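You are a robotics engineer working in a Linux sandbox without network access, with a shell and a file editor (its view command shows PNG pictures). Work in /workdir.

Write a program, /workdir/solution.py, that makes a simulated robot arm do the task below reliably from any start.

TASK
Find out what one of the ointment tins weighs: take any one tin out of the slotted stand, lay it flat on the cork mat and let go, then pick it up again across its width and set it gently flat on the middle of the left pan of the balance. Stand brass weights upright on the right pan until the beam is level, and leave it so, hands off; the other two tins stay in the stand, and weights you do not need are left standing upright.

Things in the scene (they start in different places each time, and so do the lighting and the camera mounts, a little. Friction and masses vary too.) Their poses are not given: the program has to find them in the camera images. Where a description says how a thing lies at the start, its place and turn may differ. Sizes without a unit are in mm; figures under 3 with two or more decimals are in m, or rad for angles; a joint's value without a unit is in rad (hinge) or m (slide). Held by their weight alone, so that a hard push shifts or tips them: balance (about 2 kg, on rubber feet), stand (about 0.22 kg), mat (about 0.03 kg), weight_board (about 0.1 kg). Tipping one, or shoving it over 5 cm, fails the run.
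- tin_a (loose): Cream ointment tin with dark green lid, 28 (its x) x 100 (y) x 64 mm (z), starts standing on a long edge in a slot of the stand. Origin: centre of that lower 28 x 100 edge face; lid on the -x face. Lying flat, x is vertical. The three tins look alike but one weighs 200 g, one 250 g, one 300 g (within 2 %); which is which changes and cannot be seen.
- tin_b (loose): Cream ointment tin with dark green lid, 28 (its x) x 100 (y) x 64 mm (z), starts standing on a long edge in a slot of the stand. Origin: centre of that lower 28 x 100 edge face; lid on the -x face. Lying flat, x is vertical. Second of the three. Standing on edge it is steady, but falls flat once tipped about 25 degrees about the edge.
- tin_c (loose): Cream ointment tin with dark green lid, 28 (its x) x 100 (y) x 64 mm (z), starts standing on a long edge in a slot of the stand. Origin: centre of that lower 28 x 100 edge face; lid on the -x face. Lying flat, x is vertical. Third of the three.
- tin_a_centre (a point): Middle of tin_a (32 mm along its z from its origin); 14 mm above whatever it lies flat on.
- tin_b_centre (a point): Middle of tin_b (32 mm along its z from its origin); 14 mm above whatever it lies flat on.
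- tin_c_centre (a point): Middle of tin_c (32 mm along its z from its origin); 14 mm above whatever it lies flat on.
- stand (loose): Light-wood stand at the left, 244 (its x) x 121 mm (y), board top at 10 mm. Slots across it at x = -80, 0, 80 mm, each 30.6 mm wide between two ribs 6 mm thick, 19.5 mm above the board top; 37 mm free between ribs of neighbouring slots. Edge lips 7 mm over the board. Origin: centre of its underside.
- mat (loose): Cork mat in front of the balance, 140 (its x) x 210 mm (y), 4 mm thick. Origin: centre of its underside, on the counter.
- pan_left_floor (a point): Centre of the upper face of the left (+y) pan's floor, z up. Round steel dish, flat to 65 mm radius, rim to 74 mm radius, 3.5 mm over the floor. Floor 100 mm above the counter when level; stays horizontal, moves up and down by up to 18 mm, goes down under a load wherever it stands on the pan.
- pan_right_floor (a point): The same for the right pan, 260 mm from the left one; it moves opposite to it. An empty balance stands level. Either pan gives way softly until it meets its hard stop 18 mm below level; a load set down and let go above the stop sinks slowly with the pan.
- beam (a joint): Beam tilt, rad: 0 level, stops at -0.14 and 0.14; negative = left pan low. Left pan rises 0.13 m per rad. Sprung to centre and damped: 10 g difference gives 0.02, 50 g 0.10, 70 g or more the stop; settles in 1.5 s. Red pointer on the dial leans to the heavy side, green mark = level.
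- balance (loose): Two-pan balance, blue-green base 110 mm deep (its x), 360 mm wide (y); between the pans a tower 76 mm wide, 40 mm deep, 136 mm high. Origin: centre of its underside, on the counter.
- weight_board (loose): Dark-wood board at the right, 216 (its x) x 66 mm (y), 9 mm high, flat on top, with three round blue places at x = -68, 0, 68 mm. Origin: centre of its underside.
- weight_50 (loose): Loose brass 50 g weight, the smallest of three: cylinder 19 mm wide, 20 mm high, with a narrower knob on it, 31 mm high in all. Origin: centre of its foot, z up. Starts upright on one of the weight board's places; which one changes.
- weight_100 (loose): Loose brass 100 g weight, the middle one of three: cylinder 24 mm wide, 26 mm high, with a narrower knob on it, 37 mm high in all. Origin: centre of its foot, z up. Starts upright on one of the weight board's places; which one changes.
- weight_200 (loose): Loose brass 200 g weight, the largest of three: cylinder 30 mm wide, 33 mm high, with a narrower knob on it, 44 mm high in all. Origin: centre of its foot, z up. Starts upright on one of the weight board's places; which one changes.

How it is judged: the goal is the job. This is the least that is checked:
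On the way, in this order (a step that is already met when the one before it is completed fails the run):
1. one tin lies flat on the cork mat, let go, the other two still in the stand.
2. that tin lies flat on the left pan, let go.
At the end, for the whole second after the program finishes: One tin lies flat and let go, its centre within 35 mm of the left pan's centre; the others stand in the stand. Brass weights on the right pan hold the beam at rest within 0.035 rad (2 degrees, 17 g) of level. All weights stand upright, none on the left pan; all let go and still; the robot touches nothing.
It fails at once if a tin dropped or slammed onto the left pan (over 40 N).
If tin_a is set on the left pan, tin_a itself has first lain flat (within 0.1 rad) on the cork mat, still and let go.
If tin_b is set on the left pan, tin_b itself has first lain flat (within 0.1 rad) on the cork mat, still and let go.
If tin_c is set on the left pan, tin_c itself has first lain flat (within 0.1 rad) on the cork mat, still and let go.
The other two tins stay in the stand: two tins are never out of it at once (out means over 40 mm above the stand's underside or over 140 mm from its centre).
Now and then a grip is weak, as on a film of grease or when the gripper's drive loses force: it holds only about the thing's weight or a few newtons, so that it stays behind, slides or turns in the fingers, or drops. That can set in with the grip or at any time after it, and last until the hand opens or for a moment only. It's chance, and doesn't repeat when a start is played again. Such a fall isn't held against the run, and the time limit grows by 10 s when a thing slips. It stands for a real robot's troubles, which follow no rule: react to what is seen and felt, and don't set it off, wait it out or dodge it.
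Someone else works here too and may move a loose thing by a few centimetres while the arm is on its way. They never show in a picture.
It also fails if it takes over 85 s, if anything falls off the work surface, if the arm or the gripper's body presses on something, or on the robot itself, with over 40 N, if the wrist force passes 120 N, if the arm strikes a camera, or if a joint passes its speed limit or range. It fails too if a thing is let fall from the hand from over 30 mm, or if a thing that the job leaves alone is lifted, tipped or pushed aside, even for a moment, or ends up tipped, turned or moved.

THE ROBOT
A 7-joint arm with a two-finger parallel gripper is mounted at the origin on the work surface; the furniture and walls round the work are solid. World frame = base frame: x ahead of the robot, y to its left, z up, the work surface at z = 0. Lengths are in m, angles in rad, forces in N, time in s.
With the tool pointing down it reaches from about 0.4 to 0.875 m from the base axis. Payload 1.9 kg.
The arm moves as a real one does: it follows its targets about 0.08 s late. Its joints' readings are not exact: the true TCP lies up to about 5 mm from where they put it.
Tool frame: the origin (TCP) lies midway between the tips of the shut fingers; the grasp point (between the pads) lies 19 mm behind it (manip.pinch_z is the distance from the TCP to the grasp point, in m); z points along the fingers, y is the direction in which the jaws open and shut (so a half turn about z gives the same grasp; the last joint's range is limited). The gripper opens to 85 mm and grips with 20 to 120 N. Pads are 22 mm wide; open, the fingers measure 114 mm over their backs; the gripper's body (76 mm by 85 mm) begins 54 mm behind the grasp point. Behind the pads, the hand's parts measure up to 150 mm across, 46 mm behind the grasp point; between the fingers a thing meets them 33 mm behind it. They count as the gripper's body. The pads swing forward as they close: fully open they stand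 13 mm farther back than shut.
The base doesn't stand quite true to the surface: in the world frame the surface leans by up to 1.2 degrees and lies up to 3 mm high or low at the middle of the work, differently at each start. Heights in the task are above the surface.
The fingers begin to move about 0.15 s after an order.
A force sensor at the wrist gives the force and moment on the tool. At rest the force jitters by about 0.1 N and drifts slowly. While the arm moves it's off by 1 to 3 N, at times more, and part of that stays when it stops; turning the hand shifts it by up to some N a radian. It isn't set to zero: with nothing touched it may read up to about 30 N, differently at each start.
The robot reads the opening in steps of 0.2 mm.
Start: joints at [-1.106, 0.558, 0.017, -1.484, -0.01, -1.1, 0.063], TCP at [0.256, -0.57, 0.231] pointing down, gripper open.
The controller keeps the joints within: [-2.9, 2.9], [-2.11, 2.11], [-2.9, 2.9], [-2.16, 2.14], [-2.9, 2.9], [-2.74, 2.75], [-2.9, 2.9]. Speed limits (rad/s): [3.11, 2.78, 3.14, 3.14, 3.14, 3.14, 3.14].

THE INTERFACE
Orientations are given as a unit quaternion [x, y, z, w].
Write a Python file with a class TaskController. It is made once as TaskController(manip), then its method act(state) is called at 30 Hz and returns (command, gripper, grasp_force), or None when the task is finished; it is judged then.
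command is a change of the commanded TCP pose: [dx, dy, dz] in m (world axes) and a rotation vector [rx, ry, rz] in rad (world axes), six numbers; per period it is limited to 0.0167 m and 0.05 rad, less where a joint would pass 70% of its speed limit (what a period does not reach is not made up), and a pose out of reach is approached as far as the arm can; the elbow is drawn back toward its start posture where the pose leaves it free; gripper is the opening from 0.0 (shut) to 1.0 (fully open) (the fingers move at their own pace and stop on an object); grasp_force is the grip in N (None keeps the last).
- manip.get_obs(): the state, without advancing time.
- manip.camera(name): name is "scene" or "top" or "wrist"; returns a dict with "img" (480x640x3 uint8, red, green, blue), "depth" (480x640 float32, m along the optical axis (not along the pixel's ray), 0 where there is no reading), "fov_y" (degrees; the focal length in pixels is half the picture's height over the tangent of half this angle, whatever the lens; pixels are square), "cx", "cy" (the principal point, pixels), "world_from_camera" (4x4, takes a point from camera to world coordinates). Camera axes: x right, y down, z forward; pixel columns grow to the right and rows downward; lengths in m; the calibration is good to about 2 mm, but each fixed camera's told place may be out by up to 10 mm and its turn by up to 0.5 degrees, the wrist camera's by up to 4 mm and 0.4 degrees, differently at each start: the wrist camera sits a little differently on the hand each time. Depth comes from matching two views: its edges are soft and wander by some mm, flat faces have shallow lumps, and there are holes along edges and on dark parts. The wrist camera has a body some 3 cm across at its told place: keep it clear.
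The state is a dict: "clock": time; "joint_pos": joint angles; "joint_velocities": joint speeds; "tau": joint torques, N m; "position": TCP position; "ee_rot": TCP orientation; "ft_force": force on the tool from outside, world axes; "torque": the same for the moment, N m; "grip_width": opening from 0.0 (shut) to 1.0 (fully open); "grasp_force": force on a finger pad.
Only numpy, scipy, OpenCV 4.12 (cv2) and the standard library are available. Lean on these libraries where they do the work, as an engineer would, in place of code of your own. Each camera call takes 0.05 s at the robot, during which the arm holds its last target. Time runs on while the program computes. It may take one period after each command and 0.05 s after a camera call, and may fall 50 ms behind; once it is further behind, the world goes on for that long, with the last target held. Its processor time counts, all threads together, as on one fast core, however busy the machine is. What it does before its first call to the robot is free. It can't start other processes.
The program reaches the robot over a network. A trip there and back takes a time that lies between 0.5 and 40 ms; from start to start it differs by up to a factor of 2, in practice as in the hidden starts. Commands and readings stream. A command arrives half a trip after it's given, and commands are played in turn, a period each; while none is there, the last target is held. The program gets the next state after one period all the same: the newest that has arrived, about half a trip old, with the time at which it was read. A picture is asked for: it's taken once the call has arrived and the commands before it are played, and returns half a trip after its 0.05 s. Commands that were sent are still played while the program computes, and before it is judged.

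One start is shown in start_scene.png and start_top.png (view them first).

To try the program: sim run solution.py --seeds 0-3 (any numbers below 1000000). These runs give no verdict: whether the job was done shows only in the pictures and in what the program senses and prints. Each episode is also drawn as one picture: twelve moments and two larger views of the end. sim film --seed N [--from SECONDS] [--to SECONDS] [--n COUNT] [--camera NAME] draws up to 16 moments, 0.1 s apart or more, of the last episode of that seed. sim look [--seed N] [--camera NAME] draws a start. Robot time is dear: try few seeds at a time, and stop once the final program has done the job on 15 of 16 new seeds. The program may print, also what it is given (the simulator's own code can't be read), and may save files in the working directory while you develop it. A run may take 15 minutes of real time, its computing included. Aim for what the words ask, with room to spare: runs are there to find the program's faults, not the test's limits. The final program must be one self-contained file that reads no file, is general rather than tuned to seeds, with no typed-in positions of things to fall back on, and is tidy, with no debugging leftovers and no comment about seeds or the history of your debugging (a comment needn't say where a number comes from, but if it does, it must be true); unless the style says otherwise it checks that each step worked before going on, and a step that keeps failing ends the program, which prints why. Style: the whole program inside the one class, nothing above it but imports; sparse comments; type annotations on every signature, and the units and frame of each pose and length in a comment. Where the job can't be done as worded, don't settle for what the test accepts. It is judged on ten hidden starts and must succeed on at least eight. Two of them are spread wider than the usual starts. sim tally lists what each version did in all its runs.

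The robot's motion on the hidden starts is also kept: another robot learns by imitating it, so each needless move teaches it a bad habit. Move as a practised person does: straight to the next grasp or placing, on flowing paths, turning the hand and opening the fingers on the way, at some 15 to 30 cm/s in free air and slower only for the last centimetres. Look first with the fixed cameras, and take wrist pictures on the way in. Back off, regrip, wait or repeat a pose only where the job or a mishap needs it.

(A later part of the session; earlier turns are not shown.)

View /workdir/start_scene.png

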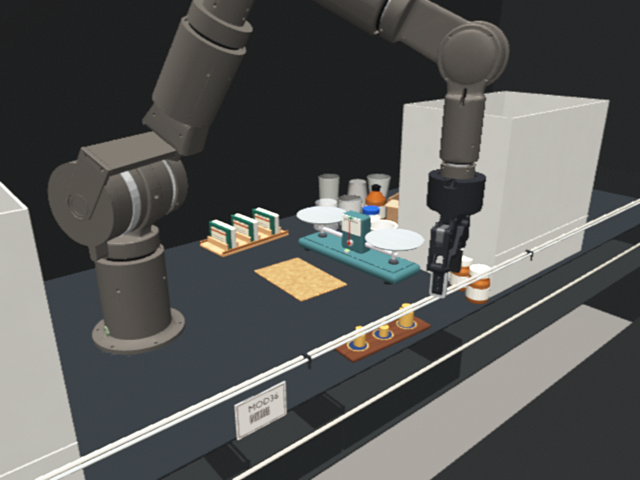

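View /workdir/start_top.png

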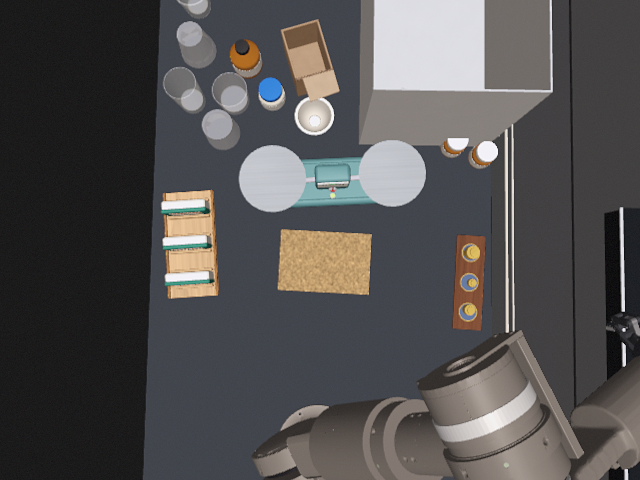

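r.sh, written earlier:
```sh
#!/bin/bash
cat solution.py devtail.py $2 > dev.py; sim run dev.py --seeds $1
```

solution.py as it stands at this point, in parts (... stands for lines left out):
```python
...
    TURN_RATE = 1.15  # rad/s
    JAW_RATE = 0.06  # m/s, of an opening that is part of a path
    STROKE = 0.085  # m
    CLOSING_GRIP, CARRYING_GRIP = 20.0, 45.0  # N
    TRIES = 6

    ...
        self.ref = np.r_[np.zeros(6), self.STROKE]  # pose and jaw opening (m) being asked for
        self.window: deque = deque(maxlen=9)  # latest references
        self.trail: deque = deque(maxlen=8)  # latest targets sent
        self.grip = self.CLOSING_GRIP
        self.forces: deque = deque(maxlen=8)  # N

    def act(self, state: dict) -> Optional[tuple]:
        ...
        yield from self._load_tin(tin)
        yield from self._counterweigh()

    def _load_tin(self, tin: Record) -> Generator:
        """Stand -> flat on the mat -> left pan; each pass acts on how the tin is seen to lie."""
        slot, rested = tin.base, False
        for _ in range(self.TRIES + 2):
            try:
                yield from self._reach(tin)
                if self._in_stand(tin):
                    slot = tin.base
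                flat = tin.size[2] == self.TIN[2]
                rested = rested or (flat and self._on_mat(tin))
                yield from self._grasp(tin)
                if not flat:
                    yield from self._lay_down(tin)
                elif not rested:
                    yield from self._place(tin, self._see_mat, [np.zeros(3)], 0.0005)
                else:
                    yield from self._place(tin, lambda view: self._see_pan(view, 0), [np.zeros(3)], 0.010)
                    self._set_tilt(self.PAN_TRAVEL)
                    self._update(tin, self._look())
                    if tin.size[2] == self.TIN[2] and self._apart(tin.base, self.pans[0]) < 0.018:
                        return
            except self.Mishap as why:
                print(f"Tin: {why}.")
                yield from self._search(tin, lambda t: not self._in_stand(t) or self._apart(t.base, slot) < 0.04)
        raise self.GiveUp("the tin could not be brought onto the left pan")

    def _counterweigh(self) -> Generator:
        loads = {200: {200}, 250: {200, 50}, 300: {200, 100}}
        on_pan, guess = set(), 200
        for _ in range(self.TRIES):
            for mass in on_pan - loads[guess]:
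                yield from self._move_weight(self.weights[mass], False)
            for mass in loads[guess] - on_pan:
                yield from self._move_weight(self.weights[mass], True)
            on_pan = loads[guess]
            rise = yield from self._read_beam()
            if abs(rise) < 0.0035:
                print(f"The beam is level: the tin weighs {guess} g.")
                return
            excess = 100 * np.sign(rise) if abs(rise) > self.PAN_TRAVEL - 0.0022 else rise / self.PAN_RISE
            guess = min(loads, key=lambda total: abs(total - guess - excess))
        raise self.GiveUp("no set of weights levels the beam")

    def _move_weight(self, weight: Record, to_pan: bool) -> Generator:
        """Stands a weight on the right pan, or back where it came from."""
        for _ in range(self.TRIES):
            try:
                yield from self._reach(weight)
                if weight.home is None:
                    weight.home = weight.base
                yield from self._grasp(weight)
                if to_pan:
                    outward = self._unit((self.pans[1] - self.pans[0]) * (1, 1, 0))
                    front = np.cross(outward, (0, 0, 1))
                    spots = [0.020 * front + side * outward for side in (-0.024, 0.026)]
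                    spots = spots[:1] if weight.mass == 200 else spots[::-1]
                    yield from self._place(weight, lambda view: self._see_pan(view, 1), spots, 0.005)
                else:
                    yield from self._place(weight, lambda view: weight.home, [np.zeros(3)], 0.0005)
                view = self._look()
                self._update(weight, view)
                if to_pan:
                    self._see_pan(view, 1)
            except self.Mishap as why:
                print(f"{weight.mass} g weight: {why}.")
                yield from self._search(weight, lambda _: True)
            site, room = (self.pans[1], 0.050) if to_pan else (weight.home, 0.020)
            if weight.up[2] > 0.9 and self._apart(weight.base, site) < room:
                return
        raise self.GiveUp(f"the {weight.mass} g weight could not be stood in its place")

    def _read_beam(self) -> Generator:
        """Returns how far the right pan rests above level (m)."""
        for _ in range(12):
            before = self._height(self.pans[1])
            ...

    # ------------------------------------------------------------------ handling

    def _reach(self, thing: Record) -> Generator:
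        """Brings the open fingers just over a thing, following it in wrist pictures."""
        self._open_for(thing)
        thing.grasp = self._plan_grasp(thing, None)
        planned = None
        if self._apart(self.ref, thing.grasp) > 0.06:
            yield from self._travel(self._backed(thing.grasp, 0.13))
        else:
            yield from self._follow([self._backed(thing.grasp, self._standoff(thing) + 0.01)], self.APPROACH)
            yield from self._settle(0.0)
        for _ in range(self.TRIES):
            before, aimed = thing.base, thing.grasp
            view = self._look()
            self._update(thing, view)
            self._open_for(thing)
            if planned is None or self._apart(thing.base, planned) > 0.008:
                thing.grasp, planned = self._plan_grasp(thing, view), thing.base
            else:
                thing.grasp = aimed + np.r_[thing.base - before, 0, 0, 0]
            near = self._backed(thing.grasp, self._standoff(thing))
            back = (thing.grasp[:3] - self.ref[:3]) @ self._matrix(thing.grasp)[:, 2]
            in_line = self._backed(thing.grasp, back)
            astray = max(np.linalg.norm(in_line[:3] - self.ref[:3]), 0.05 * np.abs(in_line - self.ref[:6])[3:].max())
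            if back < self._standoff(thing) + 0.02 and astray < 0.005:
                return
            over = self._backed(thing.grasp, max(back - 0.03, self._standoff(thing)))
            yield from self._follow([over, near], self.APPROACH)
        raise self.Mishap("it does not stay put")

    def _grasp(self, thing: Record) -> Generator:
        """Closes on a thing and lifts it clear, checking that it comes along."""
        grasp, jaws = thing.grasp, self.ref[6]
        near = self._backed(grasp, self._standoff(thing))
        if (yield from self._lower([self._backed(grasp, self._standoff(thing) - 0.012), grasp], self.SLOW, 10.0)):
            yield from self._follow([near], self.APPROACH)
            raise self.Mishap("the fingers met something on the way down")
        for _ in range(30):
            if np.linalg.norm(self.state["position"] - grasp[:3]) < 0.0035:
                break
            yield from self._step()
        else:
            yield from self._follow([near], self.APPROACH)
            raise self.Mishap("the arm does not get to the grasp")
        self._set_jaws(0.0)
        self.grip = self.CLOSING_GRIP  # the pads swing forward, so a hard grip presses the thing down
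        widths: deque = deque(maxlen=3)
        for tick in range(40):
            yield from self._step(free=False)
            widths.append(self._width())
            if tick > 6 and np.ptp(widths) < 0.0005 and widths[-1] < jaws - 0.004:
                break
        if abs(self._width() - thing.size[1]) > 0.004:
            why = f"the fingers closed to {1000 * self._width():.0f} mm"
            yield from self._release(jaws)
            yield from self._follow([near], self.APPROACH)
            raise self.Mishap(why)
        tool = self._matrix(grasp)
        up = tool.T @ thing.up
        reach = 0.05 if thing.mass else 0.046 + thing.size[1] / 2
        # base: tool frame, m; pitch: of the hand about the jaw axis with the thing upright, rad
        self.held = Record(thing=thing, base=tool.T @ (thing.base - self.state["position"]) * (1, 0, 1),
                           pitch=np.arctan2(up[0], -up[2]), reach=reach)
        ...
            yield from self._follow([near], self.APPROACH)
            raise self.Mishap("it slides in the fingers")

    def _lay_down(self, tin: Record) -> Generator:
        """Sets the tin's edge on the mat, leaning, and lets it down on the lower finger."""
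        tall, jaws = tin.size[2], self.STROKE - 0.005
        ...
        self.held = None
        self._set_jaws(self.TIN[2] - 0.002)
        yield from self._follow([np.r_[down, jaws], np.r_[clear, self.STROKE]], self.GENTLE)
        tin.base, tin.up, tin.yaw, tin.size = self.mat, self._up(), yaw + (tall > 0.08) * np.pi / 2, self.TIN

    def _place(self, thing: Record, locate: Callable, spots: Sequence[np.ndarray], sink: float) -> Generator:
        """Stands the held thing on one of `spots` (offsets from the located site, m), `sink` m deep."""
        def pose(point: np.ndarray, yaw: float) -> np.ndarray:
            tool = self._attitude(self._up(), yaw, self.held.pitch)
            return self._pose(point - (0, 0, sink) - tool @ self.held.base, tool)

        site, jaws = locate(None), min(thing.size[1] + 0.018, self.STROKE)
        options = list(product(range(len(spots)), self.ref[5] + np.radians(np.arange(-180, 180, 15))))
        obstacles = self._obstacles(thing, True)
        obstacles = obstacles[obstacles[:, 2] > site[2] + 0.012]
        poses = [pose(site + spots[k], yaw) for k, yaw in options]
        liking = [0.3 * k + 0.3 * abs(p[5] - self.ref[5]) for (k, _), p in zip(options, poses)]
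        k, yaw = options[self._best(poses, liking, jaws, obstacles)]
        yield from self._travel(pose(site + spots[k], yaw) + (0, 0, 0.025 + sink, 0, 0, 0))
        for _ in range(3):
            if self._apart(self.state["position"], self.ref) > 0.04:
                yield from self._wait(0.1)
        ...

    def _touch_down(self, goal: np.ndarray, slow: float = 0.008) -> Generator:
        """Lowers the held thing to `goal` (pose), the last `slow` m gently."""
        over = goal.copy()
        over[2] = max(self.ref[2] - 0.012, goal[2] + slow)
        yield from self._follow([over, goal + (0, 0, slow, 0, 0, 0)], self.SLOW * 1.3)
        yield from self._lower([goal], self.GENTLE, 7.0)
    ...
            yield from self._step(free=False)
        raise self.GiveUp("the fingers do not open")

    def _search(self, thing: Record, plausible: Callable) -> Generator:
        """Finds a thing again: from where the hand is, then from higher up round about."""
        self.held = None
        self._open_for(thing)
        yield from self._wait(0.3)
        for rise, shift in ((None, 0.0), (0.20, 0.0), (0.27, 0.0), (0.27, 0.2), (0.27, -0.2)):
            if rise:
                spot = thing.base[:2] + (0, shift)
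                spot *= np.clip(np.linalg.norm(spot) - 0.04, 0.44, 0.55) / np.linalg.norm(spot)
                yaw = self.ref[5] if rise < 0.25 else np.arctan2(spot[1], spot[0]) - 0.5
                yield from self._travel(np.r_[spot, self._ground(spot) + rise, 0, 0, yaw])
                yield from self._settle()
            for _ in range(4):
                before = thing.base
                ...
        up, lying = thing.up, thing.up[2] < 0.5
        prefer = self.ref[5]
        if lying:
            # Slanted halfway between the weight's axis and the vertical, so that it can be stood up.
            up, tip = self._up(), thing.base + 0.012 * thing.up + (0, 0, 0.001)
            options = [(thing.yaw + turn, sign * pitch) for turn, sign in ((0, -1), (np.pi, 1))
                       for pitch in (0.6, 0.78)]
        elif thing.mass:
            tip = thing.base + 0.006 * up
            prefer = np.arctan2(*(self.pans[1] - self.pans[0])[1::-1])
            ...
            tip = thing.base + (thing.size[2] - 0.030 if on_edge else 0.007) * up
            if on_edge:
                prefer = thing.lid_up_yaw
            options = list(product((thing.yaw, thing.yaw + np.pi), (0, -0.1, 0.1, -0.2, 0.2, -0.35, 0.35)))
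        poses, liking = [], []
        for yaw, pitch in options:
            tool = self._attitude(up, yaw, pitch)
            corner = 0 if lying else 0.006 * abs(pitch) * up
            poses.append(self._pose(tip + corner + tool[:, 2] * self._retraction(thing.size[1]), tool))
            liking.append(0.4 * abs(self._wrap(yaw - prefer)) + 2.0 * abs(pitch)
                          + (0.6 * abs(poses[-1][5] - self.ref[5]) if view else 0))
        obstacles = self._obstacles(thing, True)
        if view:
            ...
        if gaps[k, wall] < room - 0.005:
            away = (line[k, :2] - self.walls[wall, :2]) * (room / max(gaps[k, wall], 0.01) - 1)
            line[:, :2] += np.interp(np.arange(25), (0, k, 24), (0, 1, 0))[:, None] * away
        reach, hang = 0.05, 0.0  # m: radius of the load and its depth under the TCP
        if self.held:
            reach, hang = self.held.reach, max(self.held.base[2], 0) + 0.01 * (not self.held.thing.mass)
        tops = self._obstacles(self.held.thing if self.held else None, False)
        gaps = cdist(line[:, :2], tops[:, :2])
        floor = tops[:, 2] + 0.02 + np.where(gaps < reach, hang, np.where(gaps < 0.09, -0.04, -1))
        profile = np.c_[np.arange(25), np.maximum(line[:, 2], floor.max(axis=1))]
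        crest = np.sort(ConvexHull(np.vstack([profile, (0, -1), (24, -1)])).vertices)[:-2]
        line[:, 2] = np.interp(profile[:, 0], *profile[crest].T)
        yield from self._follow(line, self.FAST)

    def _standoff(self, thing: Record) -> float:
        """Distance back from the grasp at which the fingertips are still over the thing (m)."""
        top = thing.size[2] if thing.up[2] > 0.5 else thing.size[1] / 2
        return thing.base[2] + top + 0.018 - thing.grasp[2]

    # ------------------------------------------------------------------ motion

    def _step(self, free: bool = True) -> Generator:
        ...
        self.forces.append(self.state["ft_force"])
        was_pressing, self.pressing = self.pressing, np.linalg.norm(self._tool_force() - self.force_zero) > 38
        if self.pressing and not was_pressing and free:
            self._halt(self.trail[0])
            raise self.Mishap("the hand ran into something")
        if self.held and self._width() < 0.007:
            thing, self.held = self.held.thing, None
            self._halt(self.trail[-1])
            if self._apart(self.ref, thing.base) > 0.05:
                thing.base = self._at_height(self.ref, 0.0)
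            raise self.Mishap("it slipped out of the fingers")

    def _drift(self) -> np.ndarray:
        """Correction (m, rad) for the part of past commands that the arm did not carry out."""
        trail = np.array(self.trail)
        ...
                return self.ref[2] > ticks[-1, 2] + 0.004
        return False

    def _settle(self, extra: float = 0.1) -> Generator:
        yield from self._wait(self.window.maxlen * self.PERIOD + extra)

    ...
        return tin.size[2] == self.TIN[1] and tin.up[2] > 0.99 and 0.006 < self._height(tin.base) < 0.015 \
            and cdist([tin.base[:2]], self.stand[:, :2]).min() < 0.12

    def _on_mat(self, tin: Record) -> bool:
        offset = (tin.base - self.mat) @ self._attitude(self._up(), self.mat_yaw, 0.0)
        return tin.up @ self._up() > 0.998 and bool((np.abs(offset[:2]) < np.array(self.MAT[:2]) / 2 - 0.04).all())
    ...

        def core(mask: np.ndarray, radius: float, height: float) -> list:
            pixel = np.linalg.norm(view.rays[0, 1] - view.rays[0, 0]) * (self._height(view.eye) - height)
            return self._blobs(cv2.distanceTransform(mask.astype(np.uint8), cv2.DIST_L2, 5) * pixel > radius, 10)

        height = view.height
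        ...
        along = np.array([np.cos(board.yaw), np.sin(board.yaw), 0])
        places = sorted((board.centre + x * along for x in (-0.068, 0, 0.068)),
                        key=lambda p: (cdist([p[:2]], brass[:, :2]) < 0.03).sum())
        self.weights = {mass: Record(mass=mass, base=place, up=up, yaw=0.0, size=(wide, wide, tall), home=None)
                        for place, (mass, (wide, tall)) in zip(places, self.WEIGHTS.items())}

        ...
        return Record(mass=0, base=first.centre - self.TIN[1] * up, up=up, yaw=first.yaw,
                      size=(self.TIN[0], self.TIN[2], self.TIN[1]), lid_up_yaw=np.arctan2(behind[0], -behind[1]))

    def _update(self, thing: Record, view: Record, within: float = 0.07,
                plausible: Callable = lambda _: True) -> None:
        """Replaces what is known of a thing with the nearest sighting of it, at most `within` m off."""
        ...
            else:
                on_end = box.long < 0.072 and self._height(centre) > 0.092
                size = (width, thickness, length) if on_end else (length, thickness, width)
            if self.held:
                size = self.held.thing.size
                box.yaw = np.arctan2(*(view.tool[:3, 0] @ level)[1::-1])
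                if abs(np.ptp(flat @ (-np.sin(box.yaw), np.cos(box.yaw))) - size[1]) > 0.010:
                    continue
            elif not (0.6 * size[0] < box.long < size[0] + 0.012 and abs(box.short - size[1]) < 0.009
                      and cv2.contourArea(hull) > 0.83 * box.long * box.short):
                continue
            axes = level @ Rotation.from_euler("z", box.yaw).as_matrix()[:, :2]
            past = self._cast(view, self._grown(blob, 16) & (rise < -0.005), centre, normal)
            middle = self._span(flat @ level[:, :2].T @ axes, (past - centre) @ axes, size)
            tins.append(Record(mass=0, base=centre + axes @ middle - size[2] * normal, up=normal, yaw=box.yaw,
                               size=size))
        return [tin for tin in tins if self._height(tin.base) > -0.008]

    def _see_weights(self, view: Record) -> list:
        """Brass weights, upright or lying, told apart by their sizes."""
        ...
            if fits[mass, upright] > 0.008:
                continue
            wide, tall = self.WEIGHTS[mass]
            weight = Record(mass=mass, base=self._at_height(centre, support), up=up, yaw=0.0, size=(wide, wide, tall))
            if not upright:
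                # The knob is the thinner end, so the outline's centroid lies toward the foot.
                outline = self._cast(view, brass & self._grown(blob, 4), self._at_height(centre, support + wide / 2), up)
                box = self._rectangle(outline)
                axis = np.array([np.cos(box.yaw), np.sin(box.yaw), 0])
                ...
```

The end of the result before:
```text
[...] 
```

```bash
cd /workdir; python3 - <<'E'
exec(open('ed.py').read())
block("    def _load_tin","    def _read_beam",'''    def _load_tin(self, tin: Record) -> Generator:
        """Stand -> flat on the mat -> left pan; each pass acts on how the tin is seen to lie."""
        slot, rested = tin.base, False
        for _ in range(self.TRIES + 2):
            try:
                yield from self._reach(tin)
                if self._in_stand(tin):
                    self.stand, slot = self.stand + tin.base - slot, tin.base
                flat = tin.size == self.TIN
                rested = rested or (flat and self._on_mat(tin))
                yield from self._grasp(tin)
                if not flat:
                    yield from self._lay_down(tin)
                elif not rested:
                    yield from self._place(tin, self._see_mat, [np.zeros(3)], 0.001)
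                else:
                    yield from self._place(tin, lambda view: self._see_pan(view, 0), [np.zeros(3)], 0.010)
                    self._update(tin, self._look())
            except self.Mishap as why:
                print(f"Tin: {why}.")
                yield from self._recover(tin, lambda t: not self._in_stand(t) or self._apart(t.base, slot) < 0.04)
            if tin.size == self.TIN and tin.up[2] > 0.995 and self._on_pan(tin, 0, 0.018):
                self._set_tilt(self.PAN_TRAVEL)
                return
        raise self.GiveUp("the tin could not be brought onto the left pan")

    def _counterweigh(self) -> Generator:
        """Tries 200 g first; the beam's tilt then tells what is missing."""
        loads = {200: (200,), 250: (200, 50), 300: (200, 100)}
        guess = 200
        for _ in range(self.TRIES):
            for weight in sorted(self.weights.values(), key=lambda w: (w.mass in loads[guess], -w.mass)):
                yield from self._move_weight(weight, weight.mass in loads[guess])
            rise = yield from self._read_beam()
            if not all(self._in_place(w, w.mass in loads[guess]) for w in self.weights.values()):
                continue
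            if abs(rise) < 0.0035:
                print(f"The beam is level: the tin weighs {guess} g.")
                return
            excess = 100 * np.sign(rise) if abs(rise) > self.PAN_TRAVEL - 0.0022 else rise / self.PAN_RISE
            guess = min(loads, key=lambda total: abs(total - guess - excess))
        raise self.GiveUp("no set of weights levels the beam")

    def _move_weight(self, weight: Record, to_pan: bool) -> Generator:
        """Sees to it that a weight stands on the right pan, or else stands off it."""
        for _ in range(self.TRIES):
            if self._in_place(weight, to_pan):
                return
            try:
                yield from self._reach(weight)
                yield from self._grasp(weight)
                if abs(self.held.pitch) > 1.0:
                    yield from self._turn_on_mat(weight)
                    continue
                if to_pan:
                    outward = self._unit((self.pans[1] - self.pans[0]) * (1, 1, 0))
                    front = np.cross(outward, (0, 0, 1))
                    sides = (-0.024, 0.026) if weight.mass == 200 else (0.026, -0.024)
                    spots = [0.020 * front + side * outward for side in sides]
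                    yield from self._place(weight, lambda view: self._see_pan(view, 1), spots, 0.005)
                else:
                    yield from self._place(weight, lambda view: weight.home, [np.zeros(3)], 0.001)
                view = self._look()
                self._update(weight, view)
                if to_pan:
                    self._see_pan(view, 1)
            except self.Mishap as why:
                print(f"{weight.mass} g weight: {why}.")
                yield from self._recover(weight, lambda _: True)
        if not self._in_place(weight, to_pan):
            raise self.GiveUp(f"the {weight.mass} g weight could not be stood in its place")

''')
block("    def _reach","    def _lay_down",'''    def _reach(self, thing: Record) -> Generator:
        """Brings the open fingers in line with a thing and just over it, following it in wrist pictures."""
        self._open_for(thing)
        thing.grasp, planned = self._plan_grasp(thing, None), None
        if self._apart(self.ref, thing.grasp) > 0.06:
            yield from self._travel(self._backed(thing.grasp, 0.13))
        for _ in range(self.TRIES):
            before, view = thing.base, self._look()
            self._update(thing, view)
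            self._open_for(thing)
            if planned is None or self._apart(thing.base, planned) > 0.008:
                thing.grasp, planned = self._plan_grasp(thing, view), thing.base
            else:
                thing.grasp = thing.grasp + np.r_[thing.base - before, 0, 0, 0]
            standoff = self._standoff(thing)
            back = (thing.grasp[:3] - self.ref[:3]) @ self._matrix(thing.grasp)[:, 2]
            astray = (self._backed(thing.grasp, back) - self.ref[:6]) * (1, 1, 1, 0.05, 0.05, 0.05)
            if back < standoff + 0.02 and np.linalg.norm(astray) < 0.006:
                return
            path = [self._backed(self.ref[:6], standoff - back)] if back < standoff - 0.003 else []
            path += [self._backed(thing.grasp, distance) for distance in (max(back - 0.03, standoff), standoff)]
            yield from self._follow(path, self.APPROACH)
        raise self.Mishap("it does not stay put")

    def _grasp(self, thing: Record) -> Generator:
        """Closes on a thing and lifts it clear, checking that it comes along."""
        grasp, jaws = thing.grasp, self.ref[6]
        back = min(np.linalg.norm(grasp[:3] - self.ref[:3]), self._standoff(thing) - 0.012)
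        if (yield from self._lower([self._backed(grasp, back), grasp], self.SLOW, 10.0)):
            raise self.Mishap("the fingers met something on the way down")
        for _ in range(30):
            if np.linalg.norm(self.state["position"] - grasp[:3]) < 0.004:
                break
            yield from self._step()
        else:
            raise self.Mishap("the arm does not get to the grasp")
        self._set_jaws(0.0)
        self.grip = self.LIGHT_GRIP  # the pads swing forward, so closing hard presses the thing down
        widths: deque = deque(maxlen=3)
        for tick in range(40):
            yield from self._step(free=False)
            widths.append(self._width())
            if tick > 6 and np.ptp(widths) < 0.0005 and widths[-1] < jaws - 0.004:
                break
        if abs(self._width() - thing.size[1]) > 0.004:
            raise self.Mishap(f"the fingers closed to {1000 * self._width():.0f} mm")
        tool = self._matrix(grasp)
        up = tool.T @ thing.up
        # base: tool frame, m; pitch: of the hand about the jaw axis with the thing upright, rad;
        # back_below: TCP z (m) under which a failing grip is answered by setting the thing back.
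        self.held = Record(thing=thing, base=tool.T @ (thing.base - self.state["position"]) * (1, 0, 1),
                           pitch=np.arctan2(up[0], -up[2]), weak=0,
                           back_below=grasp[2] + (0.014 if thing.size[2] > 0.05 else 0.08))
        yield from self._follow([self._backed(grasp, 0.014)], 0.06)
        self.grip = self.FIRM_GRIP
        yield from self._follow([self._backed(grasp, 0.055)], 0.14)
        if self._see_held(self._look()) > 0.008:
            raise self.Mishap("it slides in the fingers")

''')
rep("CLOSING_GRIP, CARRYING_GRIP","LIGHT_GRIP, FIRM_GRIP")
rep("self.grip = self.CLOSING_GRIP\n","self.grip = self.LIGHT_GRIP\n")
rep('''        tin.base, tin.up, tin.yaw, tin.size = self.mat, self._up(), yaw + (tall > 0.08) * np.pi / 2, self.TIN
''','''        tin.base, tin.up, tin.yaw, tin.size = self.mat, self._up(), yaw + (tall > 0.08) * np.pi / 2, self.TIN
        tin.grasp = self._plan_grasp(tin, None)
        yield from self._follow([self._backed(tin.grasp, self._standoff(tin) + 0.008)], self.APPROACH)
        yield from self._wait(0.25)

    def _turn_on_mat(self, weight: Record) -> Generator:
        """Lays a toppled weight on the mat with its knob to the side from which it can be stood up."""
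        heading = np.arctan2(self.mat[1], self.mat[0]) - 1.35
        tool = self._attitude(self._up(), heading + np.pi * (self.held.pitch < 0), 0.0)
        weight.base = self.mat + 0.04 * self._unit(self.mat * (1, 1, 0)) + (0, 0, weight.size[1] / 2 - 0.001)
        weight.up, weight.yaw = np.array([np.cos(heading), np.sin(heading), 0.0]), heading
        goal = self._pose(weight.base - tool @ self.held.base, tool)
        yield from self._travel(goal + (0, 0, 0.03, 0, 0, 0))
        yield from self._touch_down(goal)
        yield from self._release(weight.size[1] + 0.018)
        yield from self._follow([self._backed(goal, 0.07)], self.APPROACH)
''')
rep('''        over = goal.copy()
''','''        self.grip, self.held.back_below = self.LIGHT_GRIP, -np.inf
        over = goal.copy()
''')
block("    def _search","        for rise, shift in",'''    def _recover(self, thing: Record, plausible: Callable) -> Generator:
        """Sets back what is still held, lets go, and finds the thing again."""
        self._halt(self.trail[-1])
        if self.held:
            try:
                yield from self._set_back(thing)
            except self.Mishap as why:
                print(f"While setting it back, {why}.")
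        yield from self._release(min(thing.size[1] + 0.023, self.STROKE))
        yield from self._search(thing, plausible)

    def _set_back(self, thing: Record) -> Generator:
        """Lowers the held thing by as much as it is seen to hang over the place it came from."""
        self.grip, self.held.back_below = self.LIGHT_GRIP, -np.inf
        yield from self._wait(0.1)
        if np.isfinite(self._see_held(self._look())):
            goal = np.r_[thing.base - self._matrix(thing.grasp) @ self.held.base, thing.grasp[3:]]
            if self.ref[2] > goal[2] + 0.003:
                over = goal + (0, 0, max(self.ref[2] - goal[2] - 0.03, 0.003), 0, 0, 0)
                yield from self._follow([over], self.SLOW)
                yield from self._lower([goal], self.GENTLE, 6.0)

    def _search(self, thing: Record, plausible: Callable) -> Generator:
        """Looks for a thing until it lies still: from where the hand is, then from higher up round about."""
''')
rep('''                yaw = self.ref[5] if''','''                if self._height(self.ref) < 0.1:
                    yield from self._follow([self._backed(self.ref[:6], 0.06)], self.APPROACH)
                yaw = self.ref[5] if''')
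rep("yield from self._settle()","yield from self._wait(0.4)")
block("    def _settle","    def _wait","")
rep('''            options = [(thing.yaw + turn, sign * pitch) for turn, sign in ((0, -1), (np.pi, 1))
                       for pitch in (0.6, 0.78)]
''','''            options = [(thing.yaw, -np.pi / 4), (thing.yaw + np.pi, np.pi / 4), (thing.yaw, 0), (thing.yaw + np.pi, 0)]
''')
rep("so that it can be stood up.\n","so that it can be stood up;\n            # failing that, straight down, to turn it first.\n")
rep("thing.up + (0, 0, 0.001)","thing.up + (0, 0, 0.002)")
rep("(0, -0.1, 0.1, -0.2, 0.2, -0.35, 0.35)","(0, -0.1, 0.1, -0.2, 0.2, -0.35, 0.35, -0.55, 0.55)")
rep('''            corner = 0 if lying else 0.006 * abs(pitch) * up
''','''            corner = (-0.006 * (pitch == 0) if lying else 0.006 * abs(pitch)) * up
''')
rep("+ 2.0 * abs(pitch)\n","+ (3.0 * (pitch == 0) if lying else 2.0 * abs(pitch))\n")
block("        reach, hang = 0.05, 0.0  #","        profile = ",'''        radii = np.linalg.norm(line[:, :2], axis=1, keepdims=True)
        line[:, :2] *= np.maximum(min(0.40, radii[0, 0], radii[-1, 0]) / radii, 1)
        load = self.held.thing if self.held else None
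        reach = 0.046 + load.size[1] / 2 if load and not load.mass else 0.05
        hang = max(self.held.base[2], 0) + 0.01 * (not load.mass) if load else 0.0
        tops, tools = self._obstacles(load, False), np.array([self._matrix(p) for p in line])
        floor = line[:, 2]
        # Load, gripper and camera: centre (tool frame), radius kept clear, depth under the centre (m).
        for centre, radius, depth in (((0, 0, 0), reach, hang), ((0, 0, -0.1), 0.09, 0.06),
                                      ((0.075, -0.017, -0.143), 0.045, 0.02)):
            offsets = tools @ centre
            under = np.where(cdist(line[:, :2] + offsets[:, :2], tops[:, :2]) < radius, tops[:, 2], -1).max(axis=1)
            floor = np.maximum(floor, under + 0.02 + depth - offsets[:, 2])
''')
rep("np.maximum(line[:, 2], floor.max(axis=1))]","floor]")
block("        if self.held and self._width() < 0.007:","    def _drift",'''        if self.held:
            self._mind_grip()

    def _mind_grip(self) -> None:
        held, tcp = self.held, self.state["position"]
        if self._width() < 0.007:
            self.held = None
            self._halt(self.trail[-1] + (0, 0, 0.006, 0, 0, 0, 0))
            if self._apart(tcp, held.thing.base) > 0.05:
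                held.thing.base = self._at_height(tcp, 0.0)
            raise self.Mishap("it slipped out of the fingers")
        held.weak = held.weak + 1 if self.state["grasp_force"] < 0.4 * self.LIGHT_GRIP else 0
        if held.weak >= 2 and tcp[2] < held.back_below and self._apart(tcp, held.thing.grasp) < 0.015:
            raise self.Mishap("the grip has gone weak")

''')
rep('''            self._halt(self.trail[0])
            raise''','''            self._halt(self.trail[0])
            if self.held:
                raise self.GiveUp("the hand ran into something with its load")
            raise''')
rep('''    def _on_mat''','''    def _on_pan(self, thing: Record, side: int, within: float) -> bool:
        return self._apart(thing.base, self.pans[side]) < within and self._height(thing.base) > 0.07

    def _in_place(self, weight: Record, on_pan: bool) -> bool:
        if on_pan:
            return weight.up[2] > 0.99 and self._on_pan(weight, 1, 0.054)
        return weight.up[2] > 0.99 and self._height(weight.base) < 0.07

    def _on_mat''')
rep("home=None)","home=place)")
block("    def _update","    def _span",'''    def _update(self, thing: Record, view: Record, within: float = 0.09,
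                plausible: Callable = lambda _: True) -> None:
        """Replaces what is known of a thing with the nearest sighting of it, at most `within` m off."""
        seen = self._see_weights(view) if thing.mass else self._see_tins(view, self._up())
        for sighting in seen if thing.mass else []:
            known = self.weights[sighting.mass]
            if sighting.whole and self._apart(sighting.base, known.base) < max(within, 0.09):
                if sighting.up[2] > 0.99 and abs(self._height(sighting.base) - self.BOARD[2]) < 0.003 \\
                        and self._apart(sighting.base, known.home) < 0.06:
                    known.home = sighting.base
                if known is not thing:
                    vars(known).update(vars(sighting))
        seen = [s for s in seen if s.mass == thing.mass and plausible(s) and self._apart(s.base, thing.base) < within]
        if not seen:
            raise self.Mishap("it is not where it was expected")
        vars(thing).update(vars(min(seen, key=lambda s: self._apart(s.base, thing.base))))

''')
rep('''            weight = Record(mass=mass, base=self._at_height(centre, support), up=up, yaw=0.0, size=(wide, wide, tall))
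''','''            fringe = self._grown(blob, 4)
            whole = not ((fringe & view.fingers).any() or fringe[[0, -1]].any() or fringe[:, [0, -1]].any())
            weight = Record(mass=mass, base=self._at_height(centre, support), up=up, yaw=0.0, size=(wide, wide, tall),
                            whole=whole)
''')
rep("brass & self._grown(blob, 4), self._at","brass & fringe, self._at")
rep('''            return self._blobs(cv2.distanceTransform(mask.astype(np.uint8), cv2.DIST_L2, 5) * pixel > radius, 10)''','''            solid = cv2.morphologyEx(mask.astype(np.uint8), cv2.MORPH_CLOSE, np.ones((3, 3), np.uint8))
            return self._blobs(cv2.distanceTransform(solid, cv2.DIST_L2, 5) * pixel > radius, 10)''')
save()
E
./r.sh 2,5-7 | grep -v -e ' lowered False' -e 'drawn'
```

```text
seed 2: ran (31.65 s)
  peaks (forces smoothed over 0.04 s; joint_speed as a share of its limit): {'wrist_N': 15.79, 'joint_speed': 0.46}; upsets: ['balance was moved 19 mm at 8.0 s']
  printed:
    d/r_19962_1611.pkl
    0.00 #0 eye [ 2.8 -2.3  1.2]
    0.00 #1 mat [427.7  38.5   7.9] pans [ 620.    81.5  106.3  593.9 -176.3  102.1] tin [424.9 317.5  18. ] {50: array([ 567., -310.,    8.]), 100: array([ 432., -291.,    8.]), 200: array([ 500., -301.,    8.])}
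    0.00 #1 plan [424.6 317.   51.1] [ 0.9 -0.5 84.8]
    3.42 #2 see 0 [414.4 316.5  13.9] h 9.2 yaw 84.9 tilt 0.0 (0.1, 0.028, 0.064) tcp [409.2 245.3 187.3]
    3.42 #2 plan [414.1 315.9  47. ] [ 1.  -0.6 84.9]
    3.99 #3 see 0 [414.1 319.8  13.7] h 9.3 yaw 85.4 tilt 0.0 (0.1, 0.028, 0.064) tcp [415.7 322.2 140.8]
    6.04 #4 held moved 0.4 [ 1.7  0.  33.8] pitch -0.0 w 27.3 f 51.4
    7.35 #5 mat [424.   35.3   4.1]
    7.35 #5 held moved 0.0 [ 1.7  0.  33.8] pitch -0.0 w 27.3 f 51.6
    9.60 #5 plan [423.3  35.1   5.2] [-0.8  4.8 15.2]
    10.47 #5 plan [423.3  35.1   5.2] [-0.8  4.8 15.2]
    10.47 #6 see 0 [425.8  38.9   4.4] h 4.2 yaw 14.8 tilt 0.0 (0.1, 0.064, 0.028) tcp [432.9  39.1  60. ]
    10.47 #6 plan [425.1  38.7   5.4] [-0.7  5.  14.9]
    12.54 #7 held moved 0.8 [0.4 0.  1.9] pitch -5.7 w 62.7 f 58.1
    13.69 #8 pan 0 [625.8  73.3 102.6] h 100.39
    13.69 #8 held moved 0.0 [0.4 0.  1.9] pitch -5.7 w 62.7 f 58.2
    15.57 #9 see 0 [626.2  73.4  84.4] h 82.3 yaw 14.8 tilt 0.0 (0.1, 0.064, 0.028) tcp [624.2  72.1 126.5]
    15.57 #9 plan [ 499.7 -300.9   13.3] [  0.9  -0.5 -95.8]
    17.36 #10 see 200 [ 501.8 -303.     5.5] h 9.0 yaw 0.0 tilt 0.0 (0.03, 0.03, 0.044) tcp [ 511.1 -246.2  150.4]
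    17.36 #10 plan [ 501.8 -303.1   10.4] [  0.7  -0.4 -95.8]
    17.88 #11 see 200 [ 501.1 -303.3    5.4] h 8.9 yaw 0.0 tilt 0.0 (0.03, 0.03, 0.044) tcp [ 503.8 -309.9  115.2]
    20.02 #12 held moved -0.5 [-0.4  0.   4.3] pitch 0.0 w 28.6 f 48.4
    21.11 #13 pan 1 [ 602.6 -183.4  117.2] h 118.53
    21.11 #13 held moved -0.4 [-0.4  0.   4.3] pitch 0.0 w 28.6 f 48.5
    22.69 #14 see 200 [ 584.6 -159.4  117.4] h 118.4 yaw 0.0 tilt 0.0 (0.03, 0.03, 0.044) tcp [ 579.7 -158.3  147.7]
    22.69 #14 pan 1 [ 602.6 -184.3  117.1] h 118.42
    23.07 #15 pan 1 [ 602.9 -184.1  117.2] h 118.49
    23.07 #15 plan [ 424.8 -301.2   10.1] [  0.7  -0.4 -95.8]
    23.95 #16 see 100 [ 423.4 -300.3    5. ] h 9.0 yaw 0.0 tilt 0.0 (0.024, 0.024, 0.037) tcp [ 474.3 -261.5  159.8]
    23.95 #16 plan [ 423.4 -300.4   10.4] [  0.7  -0.4 -95.8]
    24.50 #17 see 100 [ 423.3 -300.6    5. ] h 9.0 yaw 0.0 tilt 0.0 (0.024, 0.024, 0.037) tcp [ 423.3 -307.3  107.5]
    26.54 #18 held moved 0.7 [-0.6 -0.   5.6] pitch -0.0 w 22.2 f 47.4
    27.56 #19 pan 1 [ 601.9 -183.9  117.2] h 118.50
    27.56 #19 held moved 0.7 [-0.6 -0.   5.6] pitch -0.0 w 22.2 f 47.4
    29.50 #20 see 100 [ 578.8 -208.9   99.2] h 101.1 yaw 0.0 tilt 0.0 (0.024, 0.024, 0.037) tcp [ 574.1 -208.3  148. ]
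    29.50 #20 pan 1 [ 602.3 -184.    99.5] h 100.91
    29.88 #21 pan 1 [ 602.5 -184.    98.6] h 99.91
    30.26 #22 pan 1 [ 602.3 -183.9   98.9] h 100.15
    The beam is level: the tin weighs 300 g.
seed 5: ran (24.41 s)
  peaks (forces smoothed over 0.04 s; joint_speed as a share of its limit): {'wrist_N': 15.49, 'joint_speed': 0.45}
  printed:
    d/r_19962_1613.pkl
    0.00 #0 eye [-3.  -2.5  0.2]
    0.00 #1 mat [418.3  66.2  -2.1] pans [ 628.2  126.    95.2  609.2 -135.8   90.8] tin [392.2 298.2   7.7] {50: array([ 409., -289.,   -3.]), 100: array([ 542., -259.,   -3.]), 200: array([ 476., -274.,   -3.])}
    0.00 #1 plan [392.2 297.7  40.8] [ 0.9 -0.1 84.5]
    3.40 #2 see 0 [388.1 305.2  13.9] h 9.4 yaw 84.2 tilt 0.0 (0.1, 0.028, 0.064) tcp [379.2 221.7 178.3]
    3.40 #2 plan [388.  304.4  46.9] [ 1.3 -0.2 84.2]
    3.92 #3 see 0 [387.6 302.7  13.5] h 9.3 yaw 85.2 tilt 0.0 (0.1, 0.028, 0.064) tcp [389.4 307.5 142.3]
    5.98 #4 held moved 1.6 [ 0.5  0.  35. ] pitch 0.0 w 27.3 f 49.6
    7.24 #5 mat [421.3  65.3   3.6]
    7.24 #5 held moved 0.0 [ 0.5  0.  35. ] pitch 0.0 w 27.3 f 49.7
    9.41 #5 plan [420.6  65.    4.7] [-0.9  5.  19. ]
    10.28 #5 plan [420.6  65.    4.7] [-0.9  5.  19. ]
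    10.28 #6 see 0 [423.8  68.2   4.1] h 4.2 yaw 18.9 tilt 0.0 (0.1, 0.064, 0.028) tcp [431.4  69.5  59.1]
    10.28 #6 plan [423.2  68.    5.1] [-0.8  5.1 19. ]
    12.38 #7 held moved 0.7 [0.6 0.  1.5] pitch -5.7 w 62.7 f 57.2
    13.53 #8 pan 0 [622.7 129.  102.1] h 100.58
    13.53 #8 held moved 0.2 [0.1 0.  1.6] pitch -5.7 w 62.7 f 57.3
    15.32 #9 see 0 [623.3 129.2  84. ] h 82.5 yaw 18.7 tilt 0.0 (0.1, 0.064, 0.028) tcp [621.1 127.6 122.8]
    15.32 #9 plan [ 475.6 -273.7    2.3] [  0.9  -0.1 -94.1]
    17.15 #10 see 200 [ 482.  -280.1    3.3] h 8.9 yaw 0.0 tilt 0.0 (0.03, 0.03, 0.044) tcp [ 503.4 -216.1  145.6]
    17.15 #10 plan [ 482.  -280.2    8.2] [  0.9  -0.4 -94.1]
    17.65 #11 see 200 [ 481.8 -281.1    3.4] h 9.0 yaw 0.0 tilt 0.0 (0.03, 0.03, 0.044) tcp [ 480.3 -284.9  113.2]
    19.82 #12 held moved -0.5 [-0.4  0.   4.1] pitch -0.1 w 28.6 f 48.4
    20.98 #13 pan 1 [ 612.7 -128.7  116.1] h 118.78
    20.98 #13 held moved -0.5 [-0.4  0.   4.1] pitch -0.1 w 28.6 f 48.6
    22.60 #14 see 200 [ 594.3 -104.    97.9] h 100.4 yaw 0.0 tilt 0.0 (0.03, 0.03, 0.044) tcp [ 588.4 -104.5  143.3]
    22.60 #14 pan 1 [ 613.4 -128.8   97.5] h 100.36
    22.99 #15 pan 1 [ 613.4 -128.6   97. ] h 99.89
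    The beam is level: the tin weighs 200 g.
seed 6: ran (31.72 s)
  peaks (forces smoothed over 0.04 s; joint_speed as a share of its limit): {'wrist_N': 29.32, 'joint_speed': 0.45}
  printed:
    d/r_19962_1615.pkl
    0.00 #0 eye [-0.5 -2.8  4.8]
    0.00 #1 mat [405.6 -63.6  11.4] pans [ 601.5  104.5  105.   598.6 -154.   105.8] tin [414.8 296.   16.3] {50: array([ 521., -284.,   16.]), 100: array([ 453., -286.,   16.]), 200: array([ 589., -281.,   16.])}
    0.00 #1 plan [415.2 296.1  49.4] [-0.2  0.6 88.3]
    3.40 #2 see 0 [413.9 308.8  15.3] h 8.8 yaw 87.7 tilt 0.0 (0.1, 0.028, 0.064) tcp [401.6 222.9 185.9]
    3.40 #2 plan [414.3 308.6  48.4] [ 0.4  0.8 87.7]
    3.99 #3 see 0 [414.7 303.6  14.9] h 8.9 yaw 88.8 tilt 0.0 (0.1, 0.028, 0.064) tcp [416.3 313.8 141.7]
    6.05 #4 held moved 0.8 [ 3.   0.  34.3] pitch 0.0 w 27.3 f 51.3
    7.74 #5 mat [411.1 -64.4   8.1]
    7.74 #5 held moved 0.0 [ 3.   0.  34.3] pitch 0.0 w 27.3 f 51.5
    10.01 #5 plan [410.5 -64.3   9.1] [ 1.   6.  -8.9]
    10.88 #5 plan [410.5 -64.3   9.1] [ 1.   6.  -8.9]
    10.88 #6 see 0 [414.7 -63.2   8. ] h 4.0 yaw 172.0 tilt 0.0 (0.1, 0.064, 0.028) tcp [415.7 -62.5  61.4]
    10.88 #6 plan [414.1 -63.1   9. ] [ 1.2  6.2 -8. ]
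    12.97 #7 held moved 1.1 [-0.4  0.   1.8] pitch -5.7 w 62.7 f 58.0
    14.27 #8 pan 0 [605.3 109.7 103.2] h 99.86
    14.27 #8 held moved 0.1 [-0.4  0.   1.8] pitch -5.7 w 62.7 f 58.1
    16.16 #9 see 0 [605.7 110.   84.7] h 81.8 yaw 172.0 tilt 0.0 (0.1, 0.064, 0.028) tcp [605.3 107.6 124.3]
    16.16 #9 plan [ 589.  -280.9   20.9] [ -0.2   0.6 -90.7]
    17.65 #10 see 200 [ 592.9 -272.5   10.9] h 8.8 yaw 0.0 tilt 0.0 (0.03, 0.03, 0.044) tcp [ 587.6 -208.5  158.8]
    17.65 #10 plan [ 593.  -272.3   17. ] [ 11.8   0.2 -90.7]
    18.22 #11 see 200 [ 591.2 -274.5   10.7] h 8.8 yaw 0.0 tilt 0.0 (0.03, 0.03, 0.044) tcp [ 591.  -294.3  120.3]
    20.35 #12 held moved 0.5 [ 1.5 -0.   4.6] pitch -11.6 w 28.4 f 48.6
    21.44 #13 pan 1 [ 601.1 -148.7  120.4] h 117.93
    21.44 #13 held moved 0.3 [ 1.5 -0.   4.6] pitch -11.6 w 28.4 f 48.8
    23.03 #14 see 200 [ 582.3 -124.2  120.6] h 117.8 yaw 0.0 tilt 0.0 (0.03, 0.03, 0.044) tcp [ 577.4 -129.   147.3]
    23.03 #14 pan 1 [ 601.1 -148.7  120.4] h 117.91
    23.43 #15 pan 1 [ 601.8 -148.6  120.7] h 117.97
    23.43 #15 plan [ 460.1 -283.1   17. ] [  0.3   0.3 -90.7]
    24.23 #16 see 100 [ 459.2 -283.2   12.3] h 8.9 yaw 0.0 tilt 0.0 (0.024, 0.024, 0.037) tcp [ 507.8 -231.   167.6]
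    24.23 #16 plan [ 459.2 -283.3   17.7] [  0.2   0.2 -90.7]
    24.79 #17 see 100 [ 458.2 -283.9   12.4] h 8.9 yaw 0.0 tilt 0.0 (0.024, 0.024, 0.037) tcp [ 462.7 -285.6  117.3]
    26.85 #18 held moved 1.2 [0.  0.  5.8] pitch -0.0 w 22.2 f 47.3
    27.91 #19 pan 1 [ 600.4 -148.5  120.8] h 117.87
    27.91 #19 held moved 1.3 [0.  0.  5.8] pitch -0.0 w 22.2 f 47.3
    29.90 #20 see 100 [ 580.3 -175.   103.7] h 101.0 yaw 0.0 tilt 0.0 (0.024, 0.024, 0.037) tcp [ 575.9 -172.9  148.7]
    29.90 #20 pan 1 [ 600.6 -148.5  103.6] h 100.90
    30.30 #21 pan 1 [ 600.8 -148.3  103.3] h 100.44
    The beam is level: the tin weighs 300 g.
seed 7: ran (24.75 s)
  peaks (forces smoothed over 0.04 s; joint_speed as a share of its limit): {'wrist_N': 16.93, 'joint_speed': 0.42}
  printed:
    d/r_19962_1616.pkl
    0.00 #0 eye [-0.5 -0.5  3. ]
    0.00 #1 mat [404.5  11.5  -1.6] pans [ 608.8  124.6   99.6  589.3 -138.7   95.4] tin [379.2 256.2   7.5] {50: array([ 381., -273.,    0.]), 100: array([ 448., -263.,    0.]), 200: array([ 516., -253.,    0.])}
    0.00 #1 plan [378.6 255.7  40.6] [ 0.8 -1.  94. ]
    3.23 #2 see 0 [377.5 260.7  13.8] h 9.4 yaw 94.6 tilt 0.0 (0.1, 0.028, 0.064) tcp [365.3 181.1 177. ]
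    3.23 #2 plan [377.1 260.1  46.9] [ 0.9 -0.8 94.6]
    3.74 #3 see 0 [377.9 262.5  13.9] h 9.4 yaw 94.3 tilt 0.0 (0.1, 0.028, 0.064) tcp [377.7 263.1 140. ]
    5.80 #4 held moved 1.2 [-0.7  0.  34.1] pitch -0.0 w 27.3 f 50.9
    7.02 #5 mat [408.   13.9   4.3]
    7.02 #5 held moved 0.0 [-0.7  0.  34.1] pitch -0.0 w 27.3 f 51.0
    9.17 #5 plan [406.8  13.2   6. ] [-5.1  8.7 31.6]
    10.03 #5 plan [406.8  13.2   6. ] [-5.1  8.7 31.6]
    10.03 #6 see 0 [408.8  17.2   4.9] h 4.3 yaw 31.0 tilt 0.0 (0.1, 0.064, 0.028) tcp [421.2  21.4  59. ]
    10.03 #6 plan [407.6  16.5   6.6] [-4.9  9.2 31. ]
    12.12 #7 held moved 0.6 [2.4 0.  2. ] pitch -11.5 w 62.7 f 57.1
    13.31 #8 pan 0 [607.  124.9 105.4] h 100.70
    13.31 #8 held moved 4.2 [3.2 0.  6.2] pitch -11.5 w 62.5 f 57.4
    15.06 #9 see 0 [607.1 125.4  87.4] h 82.6 yaw 30.0 tilt 0.0 (0.1, 0.064, 0.028) tcp [606.6 124.8 132.2]
    15.06 #9 plan [ 515.4 -253.     5.1] [   0.8   -1.  -130.2]
    17.62 #10 see 200 [ 511.3 -247.     6.6] h 9.0 yaw 0.0 tilt 0.0 (0.03, 0.03, 0.044) tcp [ 520.2 -213.2  147.2]
    17.62 #10 plan [ 511.3 -247.1   11.5] [   1.1   -1.  -130.2]
    18.10 #11 see 200 [ 511.5 -247.5    6.7] h 8.9 yaw 0.0 tilt 0.0 (0.03, 0.03, 0.044) tcp [ 514.  -255.7  116.2]
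    20.26 #12 held moved -0.9 [-1.   0.   4.5] pitch 0.0 w 28.6 f 48.4
    21.34 #13 pan 1 [ 594.8 -132.1  119.7] h 118.89
    21.34 #13 held moved -0.8 [-1.   0.   4.5] pitch 0.0 w 28.6 f 48.5
    22.96 #14 see 200 [ 575.9 -108.   102.5] h 101.8 yaw 0.0 tilt 0.0 (0.03, 0.03, 0.044) tcp [ 569.3 -108.5  149. ]
    22.96 #14 pan 1 [ 595.7 -132.1  102.3] h 101.70
    23.35 #15 pan 1 [ 595.9 -132.   101.7] h 101.23
    The beam is level: the tin weighs 200 g.
4 run
```

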